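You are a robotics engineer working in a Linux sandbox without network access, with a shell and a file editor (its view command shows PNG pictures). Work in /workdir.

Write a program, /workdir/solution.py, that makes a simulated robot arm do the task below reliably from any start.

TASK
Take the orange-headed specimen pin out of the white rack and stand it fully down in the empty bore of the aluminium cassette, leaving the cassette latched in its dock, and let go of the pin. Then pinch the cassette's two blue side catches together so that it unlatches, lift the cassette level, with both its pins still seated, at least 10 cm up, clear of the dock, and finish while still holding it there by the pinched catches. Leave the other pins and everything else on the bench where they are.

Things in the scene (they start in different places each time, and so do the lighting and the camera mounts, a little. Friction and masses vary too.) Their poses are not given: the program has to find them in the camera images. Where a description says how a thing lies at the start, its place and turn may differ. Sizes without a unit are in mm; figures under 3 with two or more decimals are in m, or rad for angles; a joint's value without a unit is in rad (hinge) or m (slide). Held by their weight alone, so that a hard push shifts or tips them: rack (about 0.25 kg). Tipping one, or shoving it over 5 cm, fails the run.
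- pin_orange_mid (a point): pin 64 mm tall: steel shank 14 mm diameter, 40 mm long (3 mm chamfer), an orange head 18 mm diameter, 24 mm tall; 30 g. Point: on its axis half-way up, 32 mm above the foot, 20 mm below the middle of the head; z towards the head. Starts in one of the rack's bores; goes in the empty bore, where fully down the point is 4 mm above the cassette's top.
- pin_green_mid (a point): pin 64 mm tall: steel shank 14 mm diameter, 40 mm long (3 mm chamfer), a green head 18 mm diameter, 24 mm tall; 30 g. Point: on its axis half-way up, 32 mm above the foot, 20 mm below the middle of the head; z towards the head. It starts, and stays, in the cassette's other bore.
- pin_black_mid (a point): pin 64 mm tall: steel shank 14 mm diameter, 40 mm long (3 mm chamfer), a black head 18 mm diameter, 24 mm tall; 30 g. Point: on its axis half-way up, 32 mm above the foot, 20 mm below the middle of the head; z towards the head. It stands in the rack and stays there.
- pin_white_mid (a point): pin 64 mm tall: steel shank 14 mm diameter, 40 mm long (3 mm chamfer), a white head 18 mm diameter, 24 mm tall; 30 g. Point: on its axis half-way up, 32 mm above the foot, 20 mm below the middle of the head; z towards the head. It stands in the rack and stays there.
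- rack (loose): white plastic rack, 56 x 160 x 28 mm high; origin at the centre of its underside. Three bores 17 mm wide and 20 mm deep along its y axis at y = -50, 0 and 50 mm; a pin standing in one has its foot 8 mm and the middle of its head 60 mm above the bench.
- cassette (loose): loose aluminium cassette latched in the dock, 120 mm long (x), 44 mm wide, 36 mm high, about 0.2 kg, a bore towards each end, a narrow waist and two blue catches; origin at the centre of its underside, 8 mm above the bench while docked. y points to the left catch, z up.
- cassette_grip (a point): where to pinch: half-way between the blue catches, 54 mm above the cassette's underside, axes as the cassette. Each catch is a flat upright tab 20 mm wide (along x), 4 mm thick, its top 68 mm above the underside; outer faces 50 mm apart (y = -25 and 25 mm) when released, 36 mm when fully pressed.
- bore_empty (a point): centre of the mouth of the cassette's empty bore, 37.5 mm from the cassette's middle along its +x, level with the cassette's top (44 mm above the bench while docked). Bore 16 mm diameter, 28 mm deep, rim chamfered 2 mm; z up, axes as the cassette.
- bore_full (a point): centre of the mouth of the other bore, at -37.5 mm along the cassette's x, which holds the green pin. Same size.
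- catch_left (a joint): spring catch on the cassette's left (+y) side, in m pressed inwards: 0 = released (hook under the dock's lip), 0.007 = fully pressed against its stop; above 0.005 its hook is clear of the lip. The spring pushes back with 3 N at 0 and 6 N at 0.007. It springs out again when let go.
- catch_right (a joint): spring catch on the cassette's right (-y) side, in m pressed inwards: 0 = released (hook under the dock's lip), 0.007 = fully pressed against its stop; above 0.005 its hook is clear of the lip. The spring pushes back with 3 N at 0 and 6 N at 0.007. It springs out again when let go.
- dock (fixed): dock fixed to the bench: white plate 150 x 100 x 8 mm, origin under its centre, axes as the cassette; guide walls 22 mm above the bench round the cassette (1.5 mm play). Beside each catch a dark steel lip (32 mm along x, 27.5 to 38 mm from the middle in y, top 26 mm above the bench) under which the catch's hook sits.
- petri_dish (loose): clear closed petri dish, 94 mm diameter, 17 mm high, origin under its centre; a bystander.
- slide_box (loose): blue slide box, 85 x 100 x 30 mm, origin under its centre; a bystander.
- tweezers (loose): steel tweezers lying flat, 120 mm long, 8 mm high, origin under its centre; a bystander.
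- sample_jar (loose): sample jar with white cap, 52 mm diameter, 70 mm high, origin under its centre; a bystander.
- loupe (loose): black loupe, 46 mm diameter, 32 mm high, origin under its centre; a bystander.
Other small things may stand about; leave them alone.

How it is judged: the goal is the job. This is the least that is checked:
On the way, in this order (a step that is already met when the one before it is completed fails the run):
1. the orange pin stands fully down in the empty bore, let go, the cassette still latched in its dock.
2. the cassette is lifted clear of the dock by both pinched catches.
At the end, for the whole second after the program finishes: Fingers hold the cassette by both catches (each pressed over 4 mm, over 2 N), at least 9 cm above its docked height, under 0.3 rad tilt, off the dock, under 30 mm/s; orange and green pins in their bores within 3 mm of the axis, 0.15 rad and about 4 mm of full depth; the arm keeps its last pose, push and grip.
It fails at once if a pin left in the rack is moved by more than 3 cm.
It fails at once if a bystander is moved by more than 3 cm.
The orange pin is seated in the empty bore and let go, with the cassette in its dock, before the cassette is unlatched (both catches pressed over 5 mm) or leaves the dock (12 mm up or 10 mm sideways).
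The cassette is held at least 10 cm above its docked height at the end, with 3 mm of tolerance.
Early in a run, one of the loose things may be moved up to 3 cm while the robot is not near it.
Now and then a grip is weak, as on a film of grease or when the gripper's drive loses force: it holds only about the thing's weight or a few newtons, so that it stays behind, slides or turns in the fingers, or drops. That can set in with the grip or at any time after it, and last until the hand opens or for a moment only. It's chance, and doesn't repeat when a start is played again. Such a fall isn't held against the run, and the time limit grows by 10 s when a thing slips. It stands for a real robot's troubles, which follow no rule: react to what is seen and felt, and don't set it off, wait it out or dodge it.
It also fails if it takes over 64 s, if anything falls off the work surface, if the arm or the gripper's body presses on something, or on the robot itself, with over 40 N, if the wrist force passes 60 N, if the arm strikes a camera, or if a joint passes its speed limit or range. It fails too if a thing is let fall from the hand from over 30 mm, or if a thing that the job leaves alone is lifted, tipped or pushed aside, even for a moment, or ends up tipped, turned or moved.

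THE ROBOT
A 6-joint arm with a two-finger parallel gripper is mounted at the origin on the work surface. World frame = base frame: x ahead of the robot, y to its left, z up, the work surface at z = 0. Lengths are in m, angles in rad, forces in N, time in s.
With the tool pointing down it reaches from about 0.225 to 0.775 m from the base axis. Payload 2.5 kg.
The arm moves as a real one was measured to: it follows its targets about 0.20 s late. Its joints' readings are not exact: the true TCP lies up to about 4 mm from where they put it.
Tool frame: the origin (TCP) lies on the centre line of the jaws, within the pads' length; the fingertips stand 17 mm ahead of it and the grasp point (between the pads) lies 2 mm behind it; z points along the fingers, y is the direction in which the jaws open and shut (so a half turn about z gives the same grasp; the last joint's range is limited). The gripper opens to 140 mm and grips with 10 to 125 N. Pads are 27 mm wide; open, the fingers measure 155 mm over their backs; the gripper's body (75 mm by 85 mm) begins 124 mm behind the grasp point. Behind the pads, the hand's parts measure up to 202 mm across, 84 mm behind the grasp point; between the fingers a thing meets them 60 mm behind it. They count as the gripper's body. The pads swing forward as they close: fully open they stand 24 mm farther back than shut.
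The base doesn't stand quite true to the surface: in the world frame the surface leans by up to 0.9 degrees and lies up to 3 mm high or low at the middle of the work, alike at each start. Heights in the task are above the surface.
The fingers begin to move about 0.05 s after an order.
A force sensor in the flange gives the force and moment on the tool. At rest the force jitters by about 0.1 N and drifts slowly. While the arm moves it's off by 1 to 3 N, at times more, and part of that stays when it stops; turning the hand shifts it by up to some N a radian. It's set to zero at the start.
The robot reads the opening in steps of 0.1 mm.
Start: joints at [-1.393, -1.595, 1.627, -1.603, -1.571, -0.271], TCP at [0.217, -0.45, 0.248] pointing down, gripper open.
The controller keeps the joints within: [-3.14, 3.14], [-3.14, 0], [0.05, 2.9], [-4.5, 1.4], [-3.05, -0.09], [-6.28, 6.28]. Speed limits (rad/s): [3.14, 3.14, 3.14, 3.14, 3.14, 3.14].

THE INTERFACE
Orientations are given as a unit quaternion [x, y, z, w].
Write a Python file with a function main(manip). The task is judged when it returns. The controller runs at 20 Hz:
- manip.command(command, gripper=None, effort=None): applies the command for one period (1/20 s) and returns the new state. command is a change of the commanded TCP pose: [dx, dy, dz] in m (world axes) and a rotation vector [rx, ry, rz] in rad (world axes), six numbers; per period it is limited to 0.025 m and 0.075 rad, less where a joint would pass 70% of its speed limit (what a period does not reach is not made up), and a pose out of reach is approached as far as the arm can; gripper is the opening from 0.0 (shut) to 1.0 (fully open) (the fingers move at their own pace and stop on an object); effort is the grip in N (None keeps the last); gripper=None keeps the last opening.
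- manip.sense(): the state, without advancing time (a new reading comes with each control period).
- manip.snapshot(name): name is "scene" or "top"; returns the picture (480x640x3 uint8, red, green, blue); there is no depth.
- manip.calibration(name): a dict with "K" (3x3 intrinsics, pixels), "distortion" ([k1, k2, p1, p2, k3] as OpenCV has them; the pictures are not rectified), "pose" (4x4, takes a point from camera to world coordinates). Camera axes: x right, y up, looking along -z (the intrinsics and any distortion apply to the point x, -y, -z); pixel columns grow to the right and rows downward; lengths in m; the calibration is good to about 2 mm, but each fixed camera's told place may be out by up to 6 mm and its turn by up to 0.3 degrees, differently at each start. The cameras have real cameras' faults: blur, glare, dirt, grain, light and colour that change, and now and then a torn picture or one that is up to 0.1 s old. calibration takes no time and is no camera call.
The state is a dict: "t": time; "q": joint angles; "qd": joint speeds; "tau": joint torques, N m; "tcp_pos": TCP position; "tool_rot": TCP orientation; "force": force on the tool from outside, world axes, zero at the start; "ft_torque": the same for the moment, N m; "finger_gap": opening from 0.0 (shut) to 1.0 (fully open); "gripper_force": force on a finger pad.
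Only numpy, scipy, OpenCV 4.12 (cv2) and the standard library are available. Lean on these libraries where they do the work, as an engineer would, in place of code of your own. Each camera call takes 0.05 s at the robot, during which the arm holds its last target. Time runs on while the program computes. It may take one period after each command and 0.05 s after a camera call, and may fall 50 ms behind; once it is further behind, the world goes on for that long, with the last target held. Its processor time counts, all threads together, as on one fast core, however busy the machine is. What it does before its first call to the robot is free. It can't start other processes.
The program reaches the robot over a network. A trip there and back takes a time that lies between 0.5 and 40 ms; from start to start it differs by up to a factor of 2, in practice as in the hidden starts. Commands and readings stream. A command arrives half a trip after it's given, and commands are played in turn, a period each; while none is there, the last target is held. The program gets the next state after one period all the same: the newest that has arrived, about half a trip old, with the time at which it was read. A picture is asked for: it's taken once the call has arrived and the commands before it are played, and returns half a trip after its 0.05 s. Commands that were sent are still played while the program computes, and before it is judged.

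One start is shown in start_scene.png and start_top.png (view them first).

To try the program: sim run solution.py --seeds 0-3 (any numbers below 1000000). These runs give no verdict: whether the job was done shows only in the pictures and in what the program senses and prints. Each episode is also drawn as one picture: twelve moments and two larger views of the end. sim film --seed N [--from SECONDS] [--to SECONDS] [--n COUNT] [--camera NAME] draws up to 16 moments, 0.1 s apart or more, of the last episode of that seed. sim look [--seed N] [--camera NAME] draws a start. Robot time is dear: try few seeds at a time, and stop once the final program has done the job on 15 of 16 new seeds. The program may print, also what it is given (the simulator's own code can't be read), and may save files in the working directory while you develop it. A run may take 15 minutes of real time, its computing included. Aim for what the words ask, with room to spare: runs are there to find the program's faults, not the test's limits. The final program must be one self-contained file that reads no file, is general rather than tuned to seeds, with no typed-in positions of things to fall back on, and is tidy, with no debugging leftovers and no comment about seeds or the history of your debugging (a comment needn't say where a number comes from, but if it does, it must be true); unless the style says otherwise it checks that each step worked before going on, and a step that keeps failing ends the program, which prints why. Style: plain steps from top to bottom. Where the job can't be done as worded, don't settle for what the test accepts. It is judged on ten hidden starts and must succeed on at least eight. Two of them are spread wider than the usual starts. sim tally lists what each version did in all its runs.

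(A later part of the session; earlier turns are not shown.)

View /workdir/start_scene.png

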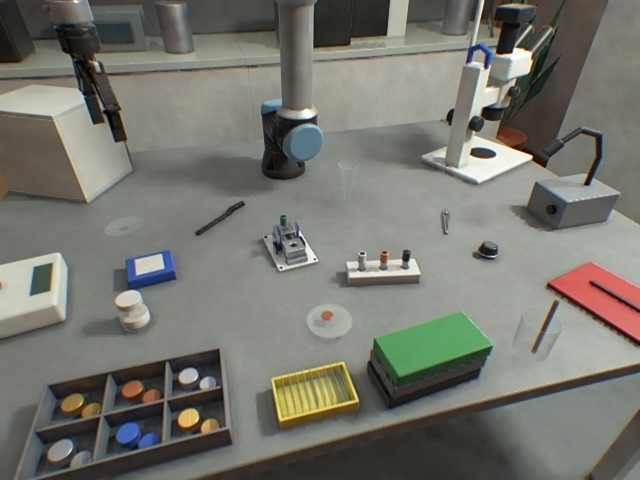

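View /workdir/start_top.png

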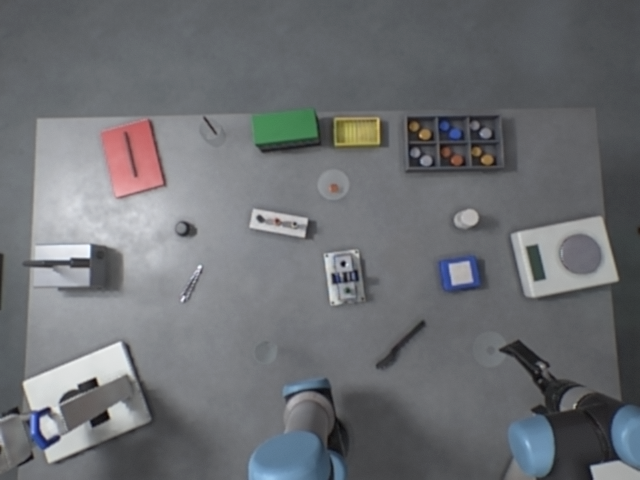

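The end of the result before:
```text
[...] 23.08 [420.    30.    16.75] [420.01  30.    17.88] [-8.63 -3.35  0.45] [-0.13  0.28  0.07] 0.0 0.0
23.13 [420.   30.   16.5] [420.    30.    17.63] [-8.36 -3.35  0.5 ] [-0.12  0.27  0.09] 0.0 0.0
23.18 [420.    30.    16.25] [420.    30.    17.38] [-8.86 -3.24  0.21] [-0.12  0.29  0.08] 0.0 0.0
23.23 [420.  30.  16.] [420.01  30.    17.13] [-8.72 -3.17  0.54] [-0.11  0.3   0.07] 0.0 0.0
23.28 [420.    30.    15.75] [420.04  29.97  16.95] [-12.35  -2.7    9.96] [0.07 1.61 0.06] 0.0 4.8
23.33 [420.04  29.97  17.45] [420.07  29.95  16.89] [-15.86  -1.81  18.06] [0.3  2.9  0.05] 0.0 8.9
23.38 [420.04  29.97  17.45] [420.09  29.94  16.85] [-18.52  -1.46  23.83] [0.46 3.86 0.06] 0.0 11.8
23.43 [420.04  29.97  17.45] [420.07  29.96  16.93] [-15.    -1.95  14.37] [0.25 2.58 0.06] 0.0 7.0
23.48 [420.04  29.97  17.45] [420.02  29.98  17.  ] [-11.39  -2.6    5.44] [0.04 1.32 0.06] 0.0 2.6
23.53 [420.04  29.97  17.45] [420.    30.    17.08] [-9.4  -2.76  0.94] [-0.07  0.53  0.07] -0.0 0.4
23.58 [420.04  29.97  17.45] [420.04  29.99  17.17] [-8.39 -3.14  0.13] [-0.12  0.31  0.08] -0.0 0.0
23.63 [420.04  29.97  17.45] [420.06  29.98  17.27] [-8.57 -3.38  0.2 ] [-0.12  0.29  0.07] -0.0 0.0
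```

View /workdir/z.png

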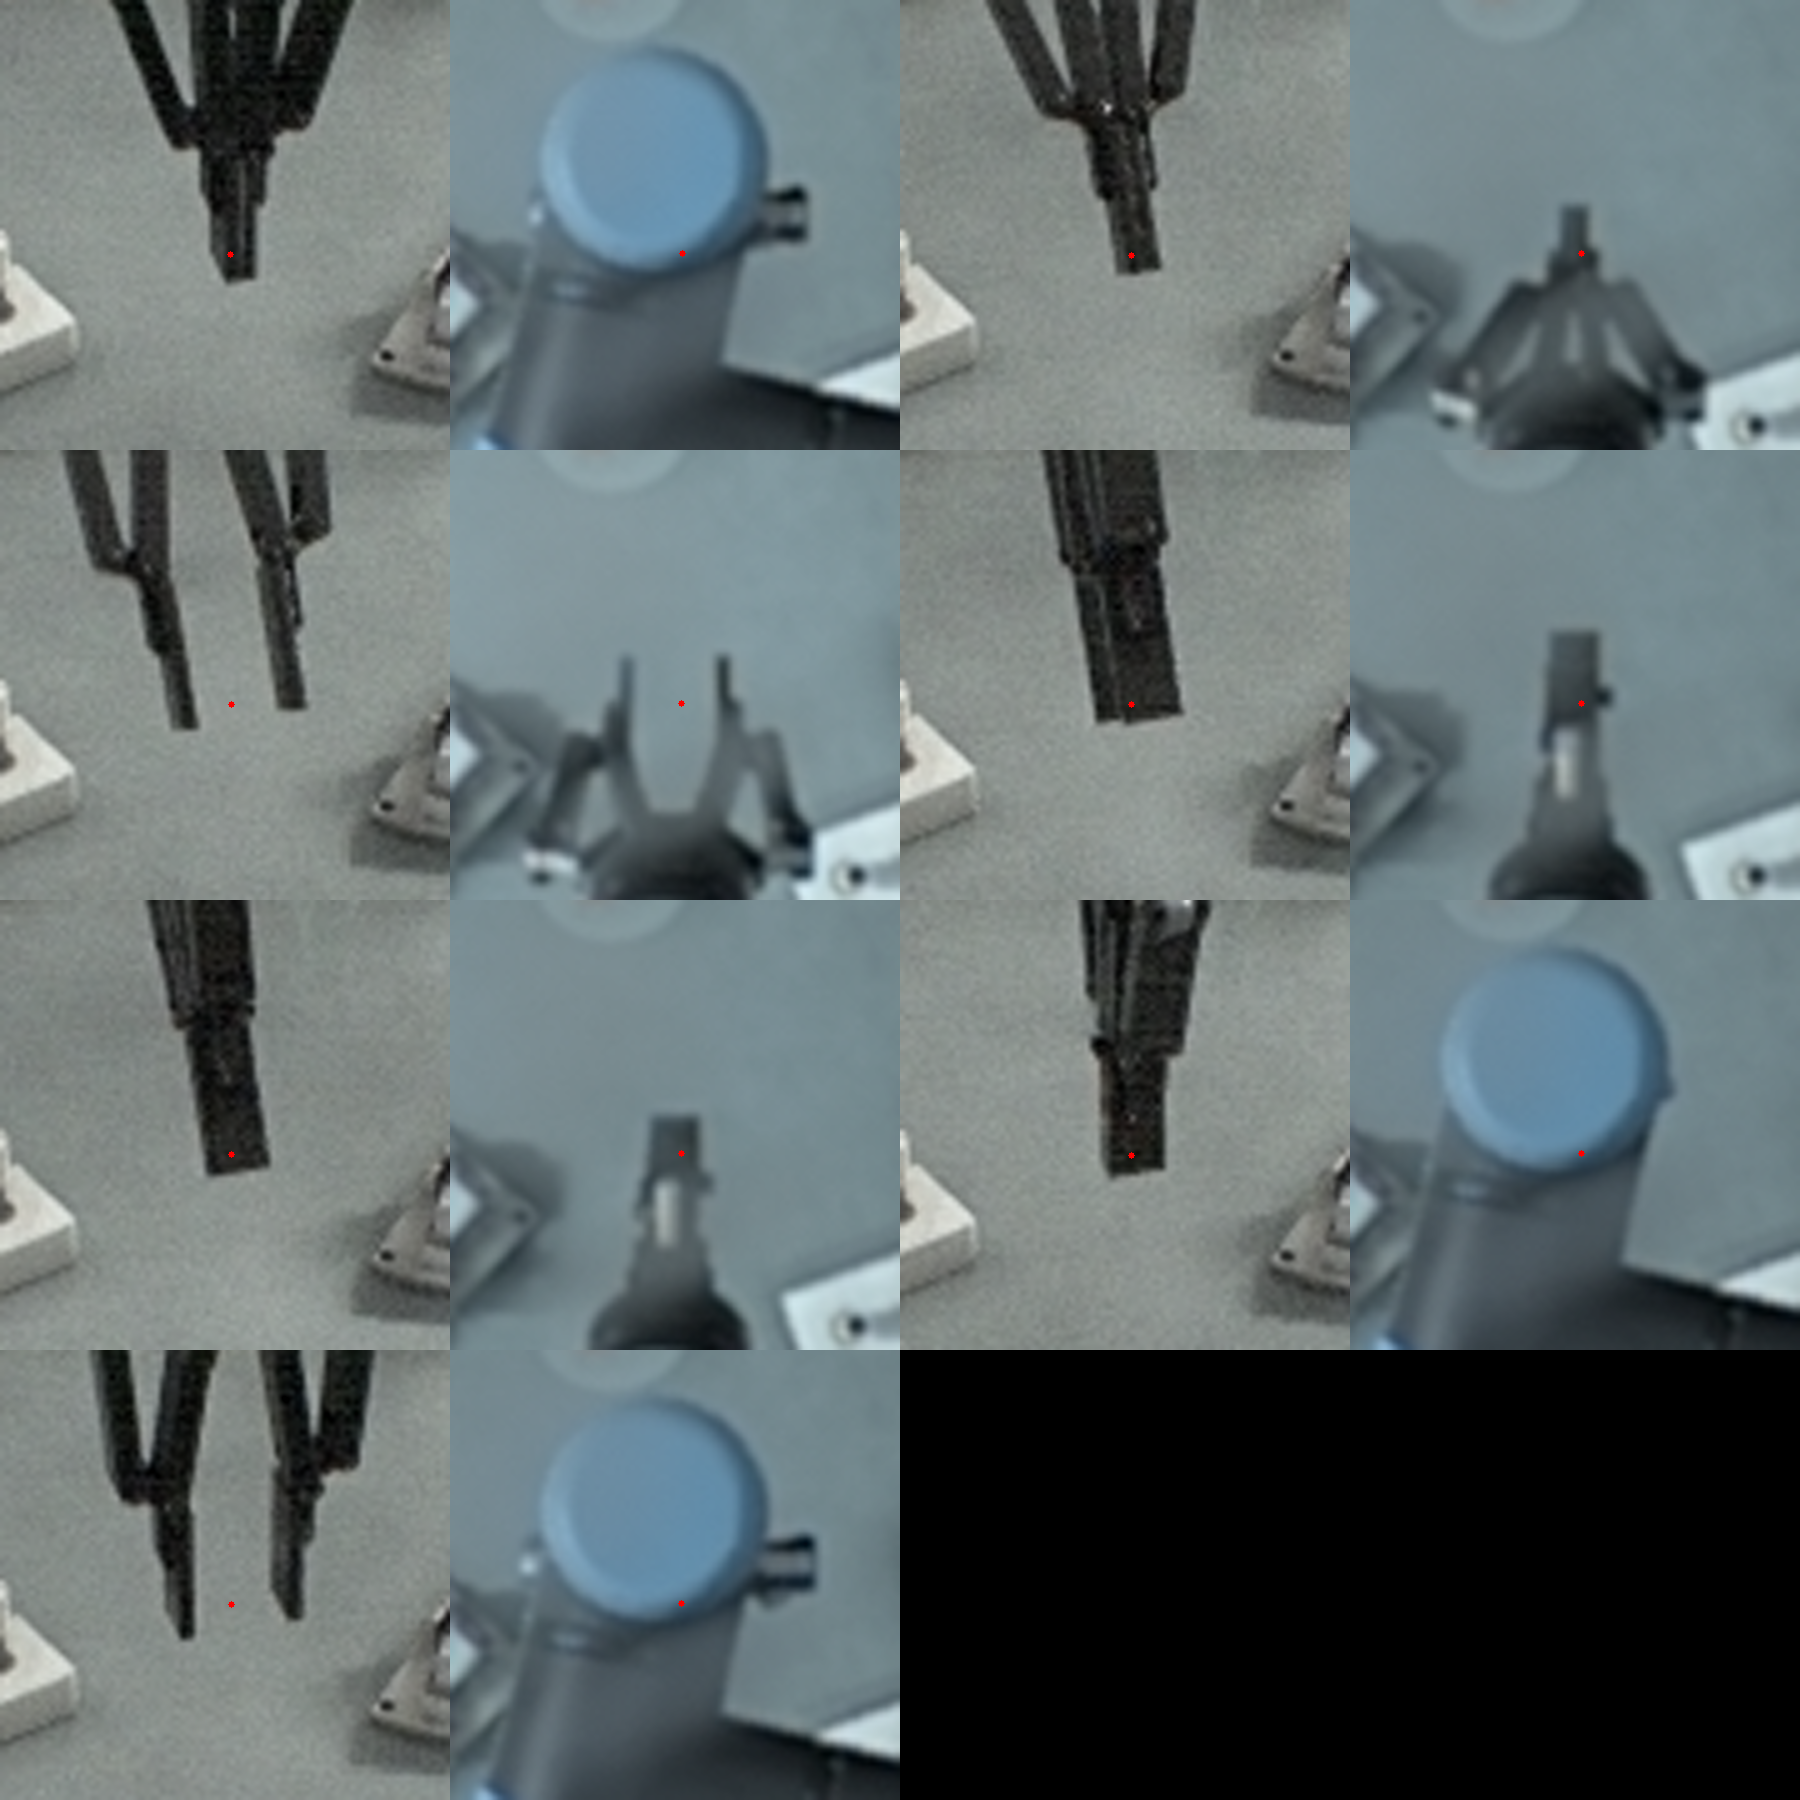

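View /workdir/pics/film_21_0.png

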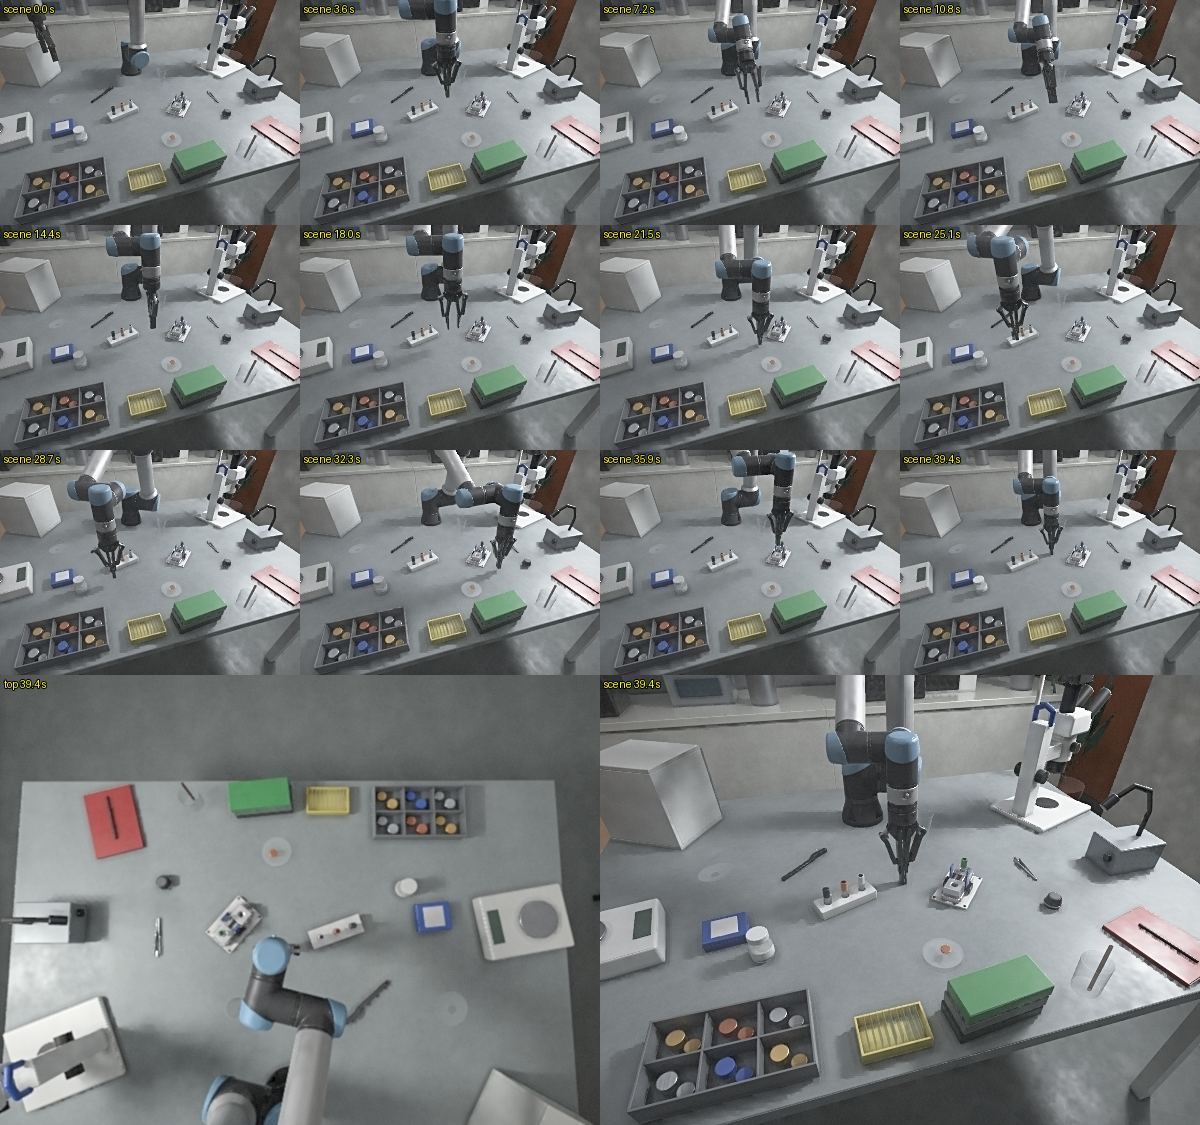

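```bash
cd /workdir; cat > vis.py <<'E'
import cv2
import numpy as np
from scipy.optimize import least_squares
from scipy.spatial.transform import Rotation

cv2.setNumThreads(1)
MM = 1e-3
UP = np.array([0.0, 0.0, 1.0])

def turn(yaw):
    return Rotation.from_euler("z", yaw)

class Camera:
    def __init__(self, cal):
        self.K, self.dist = np.asarray(cal["K"], float), np.asarray(cal["distortion"], float)
        pose = np.asarray(cal["pose"], float)
        self.axes, self.origin = pose[:3, :3] * [1, -1, -1], pose[:3, 3]

    def project(self, points):
        local = (np.asarray(points, float) - self.origin) @ self.axes
        xy = local[..., :2] / local[..., 2:]
        r2 = (xy ** 2).sum(-1, keepdims=True)
        k1, k2, p1, p2, k3 = self.dist
        xy = (xy * (1 + r2 * (k1 + r2 * (k2 + r2 * k3)) + 2 * xy @ [[p2], [p1]]) + r2 * [p2, p1])
        return xy * np.diag(self.K)[:2] + self.K[:2, 2]

    def plan(self, image, z):
        xs = AREA[0] + CELL*np.arange(AREA_N[0]); ys = AREA[1] + CELL*np.arange(AREA_N[1])
        grid = np.stack(np.broadcast_arrays(xs[None, :], ys[:, None], z), -1)
        return cv2.remap(image, self.project(grid).astype(np.float32), None, cv2.INTER_LINEAR, borderMode=cv2.BORDER_REPLICATE)

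AREA=(0.2,-0.56); CELL=0.0025; AREA_N=(272,448)

def prism(outline, z0, z1, layer, smooth=False):
    n = len(outline)
    points = np.vstack([np.c_[outline, np.full(n, z0)], np.c_[outline, np.full(n, z1)]]) * MM
    return layer, points, smooth

def box(x, y, lx, ly, z0, z1, layer):
    return prism(np.array([[-1, -1], [1, -1], [1, 1], [-1, 1]]) * [lx / 2, ly / 2] + [x, y], z0, z1, layer)

def rod(x, y, d, z0, z1, layer):
    a = np.arange(16) * np.pi / 8
    return prism(np.c_[x + d / 2 * np.cos(a), y + d / 2 * np.sin(a)], z0, z1, layer, True)

def pin(x, y, foot, hidden, layer):
    return [rod(x, y, 14, foot + hidden, foot + 40, layer), rod(x, y, 18, foot + 40, foot + 64, layer + 1), rod(x, y, 11, foot + 64, foot + 64, layer + 2)]

SX,SY=66,41
RACK = [box(0, 0, 56, 160, 0, 28, 0)] + [s for y in (-50, 0, 50) for s in [rod(0, y, 17, 28, 28, 1)] + pin(0, y, 8, 20, 2)]
DOCK = ([box(0, 0, 150, 100, 0, 8, 0), box(0, 0, 129, 53, 8, 22, 2)]
        + [rod(i * SX, j * SY, 8, 9, 9, 1) for i in (-1, 1) for j in (-1, 1)]
        + [box(0, j * 32.75, 32, 10.5, 8, 26, 2) for j in (-1, 1)]
        + [box(0, 0, 30, 44, 22, 23, 3), box(0,0,30,14,23,40,4)]
        + [box(i * 37.5, 0, 45, 44, 22, 44, 4) for i in (-1, 1)]
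        + [box(0, j * 23, 20, 4, 22, 44, 4) for j in (-1, 1)]
        + [box(0, j * 23, 20, 4, 44, 76, 7) for j in (-1, 1)]
        + [rod(i * 37.5, 0, 18, 44, 44, 5) for i in (-1, 1)] + pin(-37.5, 0, 16, 28, 6))
SUB = 4

def layers(camera, solids, corner, size):
    """solids in world coords"""
    w, h = size
    labels = np.zeros((h * SUB, w * SUB), np.uint8)
    order = sorted(range(len(solids)), key=lambda i: (solids[i][0], -np.linalg.norm(solids[i][1].mean(0) - camera.origin)))
    pixels = np.split(((camera.project(np.vstack([s[1] for s in solids])) - corner + 0.5) * SUB - 0.5) * 16, np.cumsum([len(s[1]) for s in solids]))
    for i in order:
        px = pixels[i].astype(np.int32); n = len(px) // 2
        if solids[i][2]:
            cv2.fillConvexPoly(labels, cv2.convexHull(px), 6 * i + 1, shift=4)
            faces = [(5, px[n:])]
        else:
            faces = [(k, px[[k, (k + 1) % 4, (k + 1) % 4 + 4, k + 4]]) for k in range(4)] + [(4, px[3::-1].copy()), (5, px[4:])]
        for k, face in faces:
            if cv2.contourArea(face, True) < 0:
                cv2.fillConvexPoly(labels, face, 6 * i + k + 1, shift=4)
    return labels

def detail(a, wide):
    return cv2.GaussianBlur(a, (0, 0), 0.6) - cv2.GaussianBlur(a, (0, 0), wide)

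def placed(solids, rot, pos):
    m=rot.as_matrix()
    return [(l, p @ m.T + pos, s) for l, p, s in solids]

def fit(camera, image, model, x, steps, focus=None, dbg=None, sched=(4,4,2,2,2)):
    x = np.array(x, float)
    pts = camera.project(np.vstack([s[1] for s in model(x)]) if focus is None else focus)
    corner = np.maximum(np.floor(pts.min(0)).astype(int) - 7, 0)
    w, h = size = np.minimum(np.ceil(pts.max(0)).astype(int) + 8, image.shape[1::-1]) - corner
    seen = image[corner[1]:corner[1] + h, corner[0]:corner[0] + w]
    cell = (np.arange(h * SUB)[:, None] // SUB * w + np.arange(w * SUB) // SUB)
    mask = np.zeros((h, w), np.uint8)
    cv2.fillConvexPoly(mask, cv2.convexHull((pts - corner).round().astype(np.int32)), 1)
    mask = cv2.dilate(mask, np.ones((9, 9))) > 0
    for wide in sched:
        labels = layers(camera, model(x), corner, size)
        used = np.flatnonzero(np.bincount(labels.ravel()))
        index = np.zeros(256, int); index[used] = np.arange(len(used))
        cover = np.bincount((cell * len(used) + index[labels]).ravel(), minlength=h * w * len(used)).reshape(h, w, -1).astype(np.float32) / SUB ** 2
        A = detail(cv2.GaussianBlur(cover,(0,0),0.7), wide)[mask]; b = detail(seen, wide)[mask]
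        paint = np.linalg.solve(A.T @ A + 0.02 * np.eye(len(used)), A.T @ b)
        table = np.zeros((256, 1, 3), np.float32); table[used, 0] = paint
        def draw(x):
            big = cv2.LUT(cv2.merge([layers(camera, model(x), corner, size)]*3), table)
            return detail(cv2.GaussianBlur(cv2.resize(big, (w, h), interpolation=cv2.INTER_AREA),(0,0),0.7), wide)[mask]
        miss = b - A @ paint
        J = np.stack([(draw(x + d) - draw(x - d)) / 2 for d in np.diag(steps)], -1)
        Jf = J.reshape(len(b), -1)
        J = (Jf - A @ np.linalg.solve(A.T @ A + 0.02 * np.eye(len(used)), A.T @ Jf)).reshape(-1, len(x))
        dx=np.clip(np.linalg.lstsq(J, miss.ravel(), rcond=None)[0], -4, 4)
        x += dx * steps
    if dbg is not None:
        dbg.append((seen, cover@paint + (seen[mask].mean(0)-(cover@paint)[mask].mean(0)),dx))
    return x, 1 - (miss ** 2).sum() / (b ** 2).sum()

def sketch(parts, yaw):
    n=81; big=np.zeros((n*SUB,n*SUB),np.float32)
    for (_, pts, _), shade in parts:
        px=((turn(yaw).apply(pts)[:, :2]/CELL+n/2)*SUB-.5).round().astype(np.int32)
        cv2.fillConvexPoly(big, cv2.convexHull(px), shade)
    return cv2.resize(big,(n,n),interpolation=cv2.INTER_AREA)

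RACK_SKETCH=[(RACK[0],1.)]+[(rod(0,y,18,0,0,0),-.3) for y in (-50,0,50)]
DOCK_SKETCH=[(DOCK[0],1.),(box(0,0,124,48,0,0,0),.4),(box(0,0,30,76,0,0,0),-1.)]+[(rod(x,0,16,0,0,0),-.6) for x in (-37.5,37.5)]+[(s,-.3) for s in DOCK[2:6]]

def candidates(plan, parts, count=5):
    grey=detail(np.log(plan[...,:2].mean(-1)+20),8)
    yaws=np.arange(24)*np.pi/24
    scores=np.array([cv2.matchTemplate(grey,detail(sketch(parts,a),8),cv2.TM_CCOEFF_NORMED) for a in yaws])
    best=scores.max(0); out=[]
    for _ in range(count):
        _,score,_,(i,j)=cv2.minMaxLoc(best)
        out.append((score,np.array([AREA[0]+(i+40)*CELL,AREA[1]+(j+40)*CELL,yaws[scores[:,j,i].argmax()]])))
        cv2.circle(best,(i,j),16,-1,-1)
    return out
E
cat > t1.py <<'E'
from vis import *
import pickle,glob,time
np.set_printoptions(precision=3,suppress=True,linewidth=200)
T=[];res=[]
for k,f in enumerate(sorted(glob.glob('data/g*.pkl'))):
    d=pickle.load(open(f,'rb'))
    C={c:Camera(d[c+'_cal']) for c in('top','scene')}; I={c:np.mean(d[c][:3],0).astype(np.float32) for c in C}
    t=time.time();plan=C['top'].plan(I['top'],.025);row=[]
    for sk,M in((RACK_SKETCH,RACK),(DOCK_SKETCH,DOCK)):
        c=candidates(plan,sk); x=c[0][1]
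        if M is DOCK and np.cos(x[2])<0:x[2]-=np.pi
        t1=time.time();o=[]
        for cam in C:
            dbg=[]
            x,q=fit(C[cam],I[cam],lambda x:placed(M,turn(x[2]),[x[0],x[1],0]),x,[.001,.001,.02],dbg=dbg,sched=(6,6,4,4,2,2,2)); o+=[x,round(q,2),abs(dbg[0][2]).max().round(2)]
            for im in dbg[0][:2]:
                z=np.zeros((90,100,3),np.uint8);im=np.clip(im,0,255)[:90,:100];z[:im.shape[0],:im.shape[1]]=im;row.append(cv2.resize(z[...,::-1],None,fx=2.4,fy=2.4,interpolation=cv2.INTER_CUBIC))
        print(k,np.array([a for a,_ in c[:3]]),*o,round(t1-t,2),round(time.time()-t1,2));t=time.time()
        res.append((o[0],o[3]))
    T.append(np.hstack(row))
cv2.imwrite('z.png',np.vstack(T[:8]));pickle.dump(res,open('data/res.pk','wb'))
E
OMP_NUM_THREADS=1 python3 t1.py
```

View /workdir/z.png

```text
0 [0.753 0.55  0.467] [ 0.478 -0.139  0.331] 0.86 0.02 [ 0.471 -0.14   0.313] 0.17 0.58 0.07 0.12
0 [0.484 0.418 0.358] [ 0.501  0.171 -0.726] 0.67 0.08 [ 0.502  0.166 -0.731] 0.2 0.62 0.06 0.19
1 [0.74  0.59  0.483] [ 0.618  0.294 -0.006] 0.79 0.02 [ 0.627  0.283 -0.007] 0.69 0.06 0.07 0.11
1 [0.7   0.38  0.348] [ 0.464 -0.285  0.42 ] 0.72 0.03 [ 0.463 -0.292  0.416] 0.31 1.12 0.07 0.2
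2 [0.792 0.521 0.437] [0.534 0.047 2.504] 0.83 0.04 [0.535 0.05  2.499] 0.72 0.07 0.07 0.11
2 [0.531 0.422 0.407] [ 0.567 -0.119  0.288] 0.72 0.01 [ 0.569 -0.116  0.28 ] 0.67 0.03 0.07 0.18
3 [0.733 0.567 0.43 ] [ 0.484 -0.211  2.703] 0.86 0.01 [ 0.477 -0.212  2.705] 0.68 0.09 0.06 0.1
3 [0.478 0.435 0.367] [ 0.517  0.225 -0.671] 0.6 0.09 [ 0.513  0.227 -0.665] 0.54 0.05 0.05 0.16
4 [0.764 0.499 0.496] [0.57  0.119 2.901] 0.79 0.02 [0.569 0.117 2.896] 0.61 0.05 0.06 0.09
4 [0.598 0.426 0.402] [ 0.544 -0.136 -0.189] 0.71 0.02 [ 0.545 -0.14  -0.186] 0.7 0.02 0.05 0.15
5 [0.793 0.582 0.459] [ 0.663 -0.125 -0.022] 0.87 0.01 [ 0.656 -0.122 -0.025] 0.76 0.01 0.07 0.1
5 [0.649 0.381 0.368] [ 0.502  0.059 -0.883] 0.67 0.11 [ 0.499  0.06  -0.881] 0.56 0.07 0.06 0.18
6 [0.791 0.561 0.545] [ 0.508 -0.077  2.824] 0.88 0.03 [ 0.508 -0.074  2.812] 0.76 0.05 0.06 0.1
6 [0.507 0.432 0.369] [ 0.48   0.12  -0.211] 0.68 0.09 [ 0.484  0.123 -0.208] 0.67 0.04 0.06 0.16
7 [0.658 0.512 0.449] [0.502 0.185 0.076] 0.72 0.02 [0.488 0.186 0.074] 0.59 0.09 0.07 0.1
7 [0.49  0.405 0.365] [ 0.438 -0.202  0.346] 0.73 0.03 [ 0.43  -0.202  0.343] 0.64 0.06 0.07 0.21
8 [0.632 0.501 0.431] [0.458 0.263 0.319] 0.76 0.07 [0.456 0.271 0.31 ] 0.72 0.03 0.07 0.11
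8 [0.569 0.366 0.35 ] [ 0.634 -0.112 -0.165] 0.73 0.03 [ 0.633 -0.108 -0.172] 0.58 0.02 0.06 0.18
9 [0.811 0.592 0.467] [ 0.463 -0.157  3.006] 0.84 0.01 [ 0.47  -0.155  3.   ] 0.71 0.03 0.07 0.09
9 [0.527 0.415 0.369] [ 0.436  0.139 -0.053] 0.62 0.03 [ 0.449  0.136 -0.06 ] 0.64 0.03 0.06 0.16
10 [0.796 0.596 0.426] [ 0.526 -0.149  0.39 ] 0.85 0.06 [ 0.525 -0.144  0.388] 0.71 0.09 0.07 0.12
10 [0.601 0.431 0.401] [ 0.555  0.066 -0.225] 0.68 0.12 [ 0.559  0.07  -0.219] 0.66 0.02 0.06 0.17
11 [0.741 0.526 0.41 ] [ 0.458 -0.172  2.449] 0.86 0.18 [ 0.458 -0.175  2.441] 0.72 0.06 0.07 0.13
11 [0.612 0.419 0.36 ] [ 0.494  0.06  -0.533] 0.69 0.05 [ 0.498  0.057 -0.538] 0.66 0.02 0.07 0.18
12 [0.647 0.428 0.425] [0.578 0.305 2.658] 0.79 0.03 [0.586 0.297 2.652] 0.53 0.26 0.08 0.12
12 [0.565 0.385 0.352] [ 0.62  -0.192 -0.372] 0.62 0.03 [ 0.627 -0.196 -0.378] 0.68 0.01 0.06 0.21
13 [0.77  0.532 0.426] [0.55  0.069 2.529] 0.82 0.16 [0.545 0.067 2.518] 0.77 0.05 0.07 0.12
13 [0.532 0.412 0.375] [ 0.467 -0.082 -0.286] 0.69 0.04 [ 0.461 -0.084 -0.288] 0.69 0.01 0.06 0.18
14 [0.771 0.507 0.494] [0.626 0.073 0.381] 0.81 0.03 [0.625 0.071 0.381] 0.65 0.04 0.07 0.12
14 [0.538 0.401 0.4  ] [ 0.501 -0.168  0.464] 0.65 0.02 [ 0.503 -0.17   0.459] 0.6 0.05 0.07 0.2
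15 [0.843 0.582 0.574] [ 0.519 -0.113  0.367] 0.89 0.02 [ 0.518 -0.115  0.362] 0.71 0.03 0.07 0.13
15 [0.559 0.361 0.345] [ 0.513  0.238 -0.18 ] 0.72 0.02 [ 0.509  0.236 -0.181] 0.43 0.06 0.06 0.17
16 [0.729 0.561 0.502] [0.494 0.179 0.056] 0.85 0.01 [0.504 0.187 0.064] 0.65 0.47 0.07 0.1
16 [0.587 0.415 0.402] [ 0.468 -0.295 -0.384] 0.73 0.02 [ 0.469 -0.286 -0.39 ] 0.47 0.18 0.06 0.19
17 [0.655 0.504 0.419] [ 0.51 -0.29  2.82] 0.89 0.02 [ 0.517 -0.297  2.817] 0.78 0.01 0.07 0.12
17 [0.602 0.424 0.397] [ 0.452  0.062 -0.637] 0.71 0.09 [ 0.464  0.055 -0.636] 0.64 0.04 0.06 0.18
18 [0.67  0.482 0.463] [0.468 0.281 0.628] 0.69 0.08 [0.476 0.278 0.625] 0.76 0.14 0.07 0.12
18 [0.64  0.39  0.385] [ 0.672 -0.108 -0.256] 0.61 0.1 [ 0.678 -0.108 -0.267] 0.71 0.02 0.06 0.19
19 [0.832 0.587 0.489] [ 0.454  0.093 -0.014] 0.83 0.01 [ 0.442  0.091 -0.028] 0.75 0.02 0.07 0.11
19 [0.516 0.369 0.362] [ 0.432 -0.245 -1.149] 0.77 0.02 [ 0.437 -0.249 -1.149] 0.27 0.27 0.06 0.2
```

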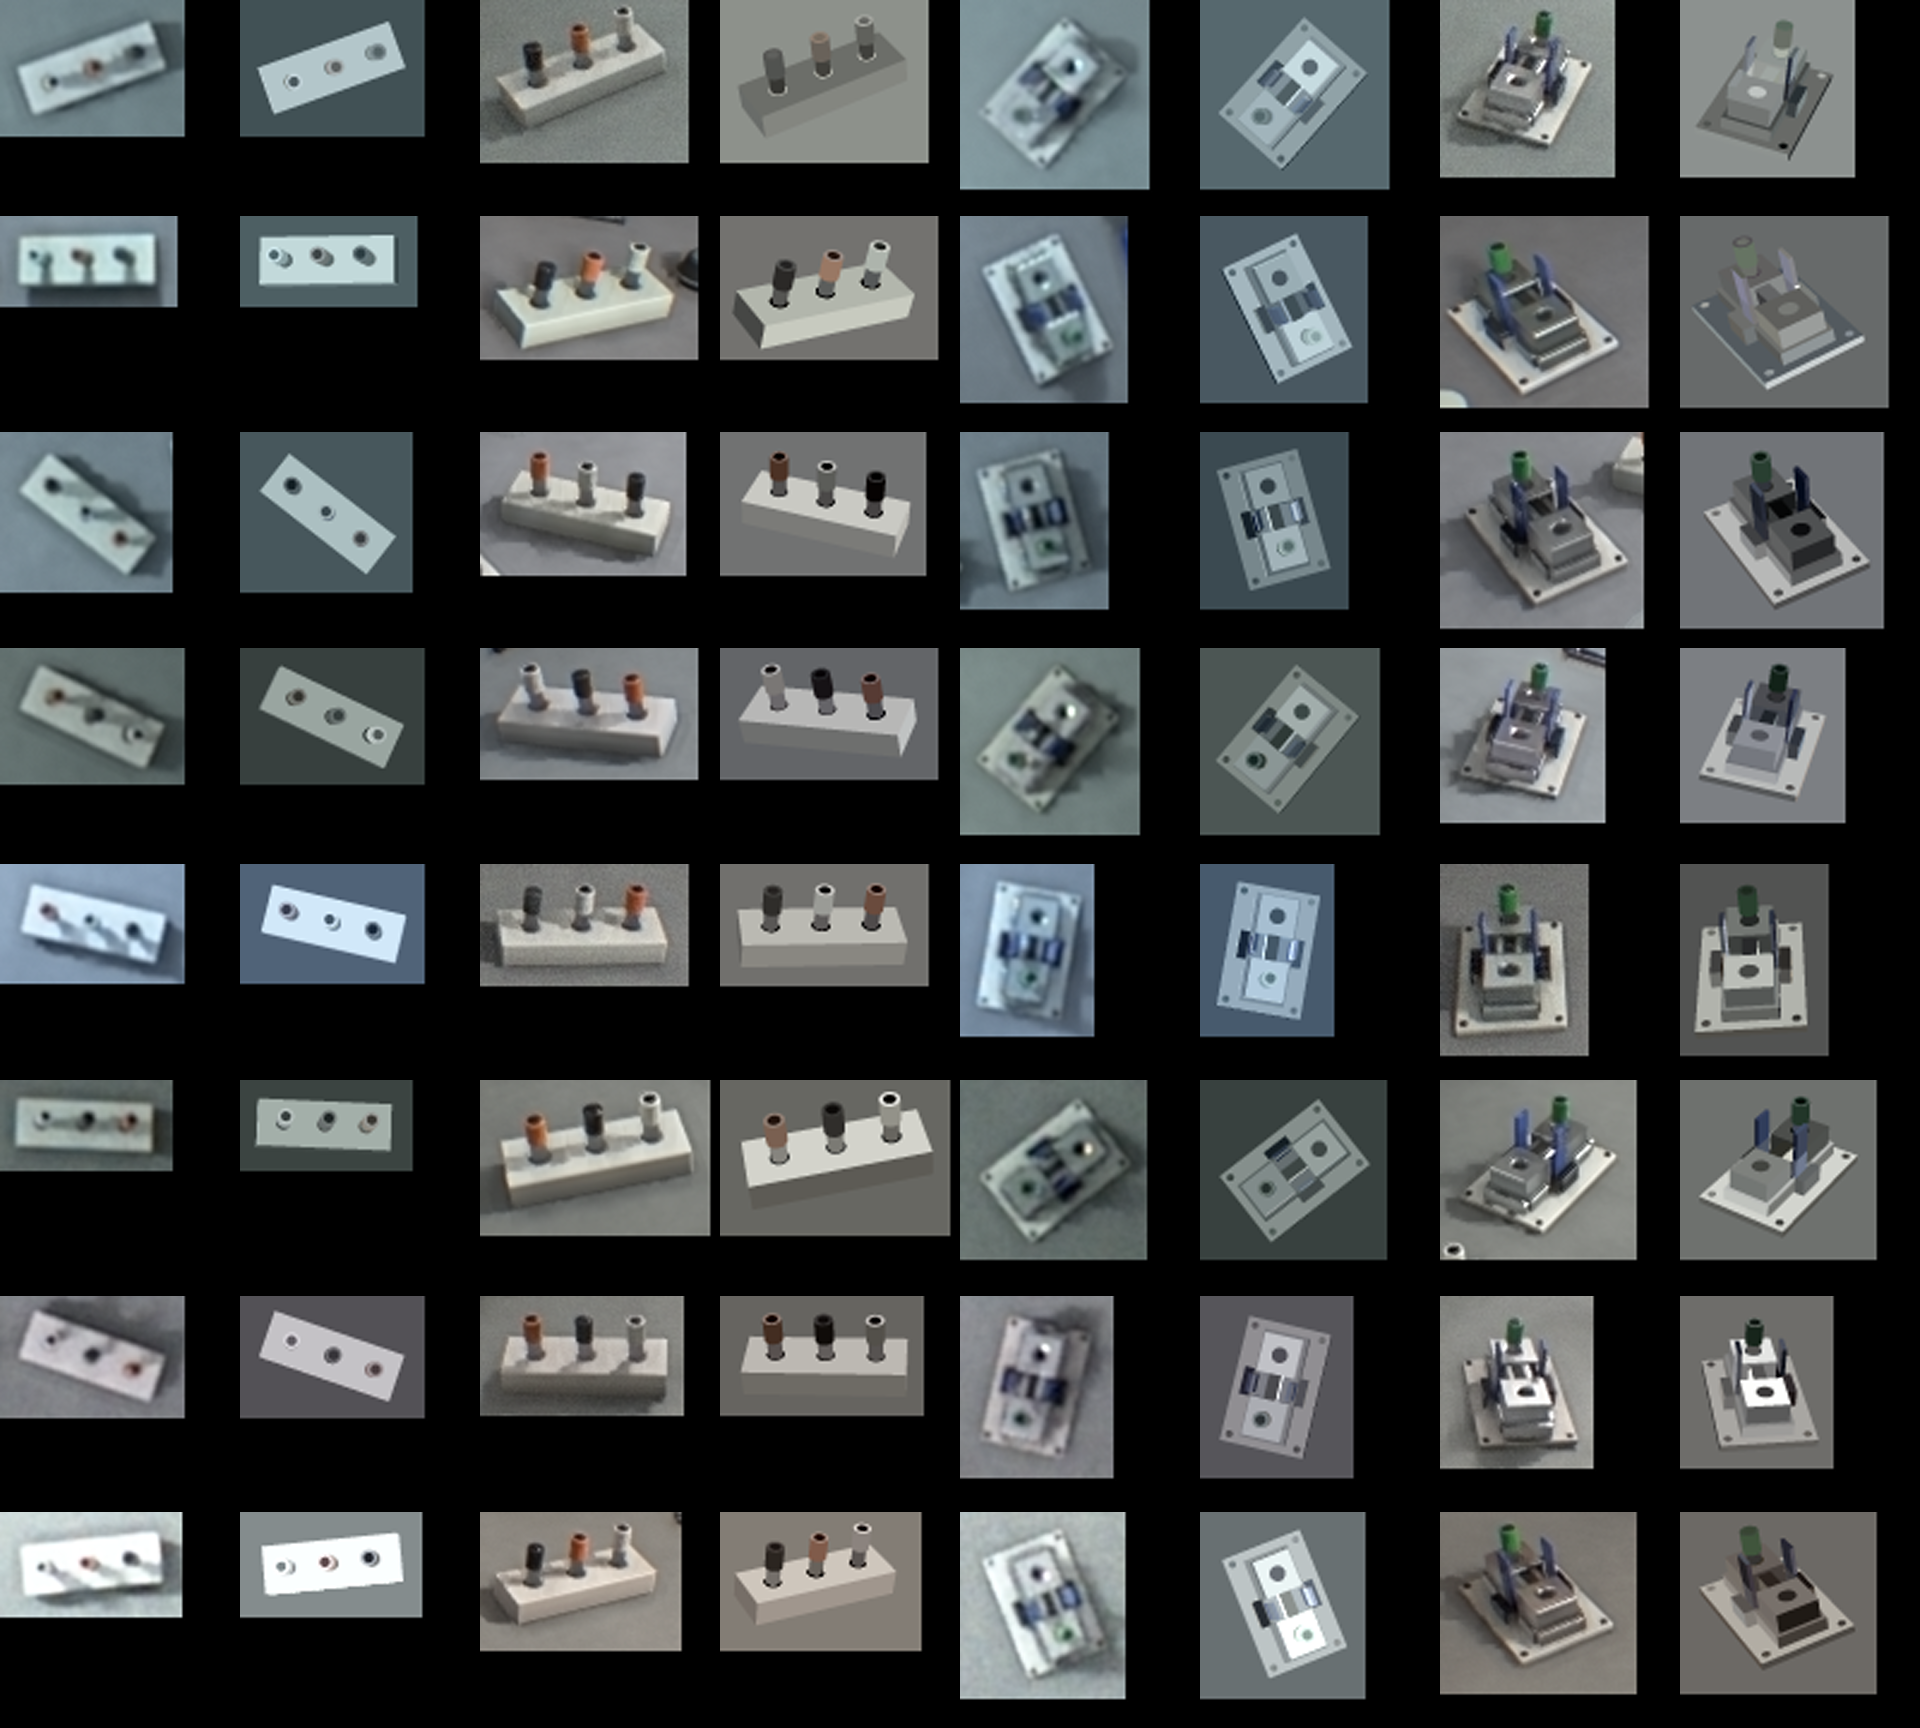

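```bash
cd /workdir; cat > t2.py <<'E'
from vis import *
import pickle,glob
res=pickle.load(open('data/res.pk','rb'));out=[]
D=[pickle.load(open(f,'rb')) for f in sorted(glob.glob('data/g*.pkl'))]
for ci,cam in enumerate(('top','scene')):
  row=[]
  for z in (.008,.022,.044):
    acc=[]
    for k,d in enumerate(D):
        if ci and k in(0,1,15,16,19):continue
        x=res[2*k+1][ci];g=np.stack(np.meshgrid(np.arange(-300,300)/3e3,np.arange(-250,250)/3e3),-1)
        P=turn(x[2]).apply(np.c_[g.reshape(-1,2),np.full(600*500,z)])+[x[0],x[1],0]
        im=cv2.remap(np.mean(d[cam],0).astype(np.float32),Camera(d[cam+'_cal']).project(P).reshape(500,600,2).astype(np.float32),None,cv2.INTER_CUBIC)
        acc.append(im/im.mean()*130)
    a=np.clip(np.mean(acc,0),0,255).astype(np.uint8)[...,::-1].copy()
    if z==.008:
        b=cv2.GaussianBlur(a.mean(-1),(0,0),3)
        for i in(-1,1):
            for j in(-1,1):
                cx,cy=300+i*198,250+j*123;l=cv2.minMaxLoc(b[cy-15:cy+15,cx-15:cx+15])[2];print(cam,(l[0]+cx-315)/3,(l[1]+cy-265)/3)
    for i in range(0,600,30):a[:8,i]=(0,0,255)
    for i in range(10,500,30):a[i,:8]=(0,0,255)
    row.append(a)
  out.append(np.hstack(row))
cv2.imwrite('z.png',np.vstack(out))
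E
python3 t2.py
```

View /workdir/z.png

```text
top -67.66666666666667 -43.666666666666664
top -68.0 42.333333333333336
top 68.33333333333333 -44.0
top 68.66666666666667 42.333333333333336
scene -71.0 -43.0
scene -71.0 42.0
scene 65.0 -43.333333333333336
scene 66.0 42.333333333333336
```

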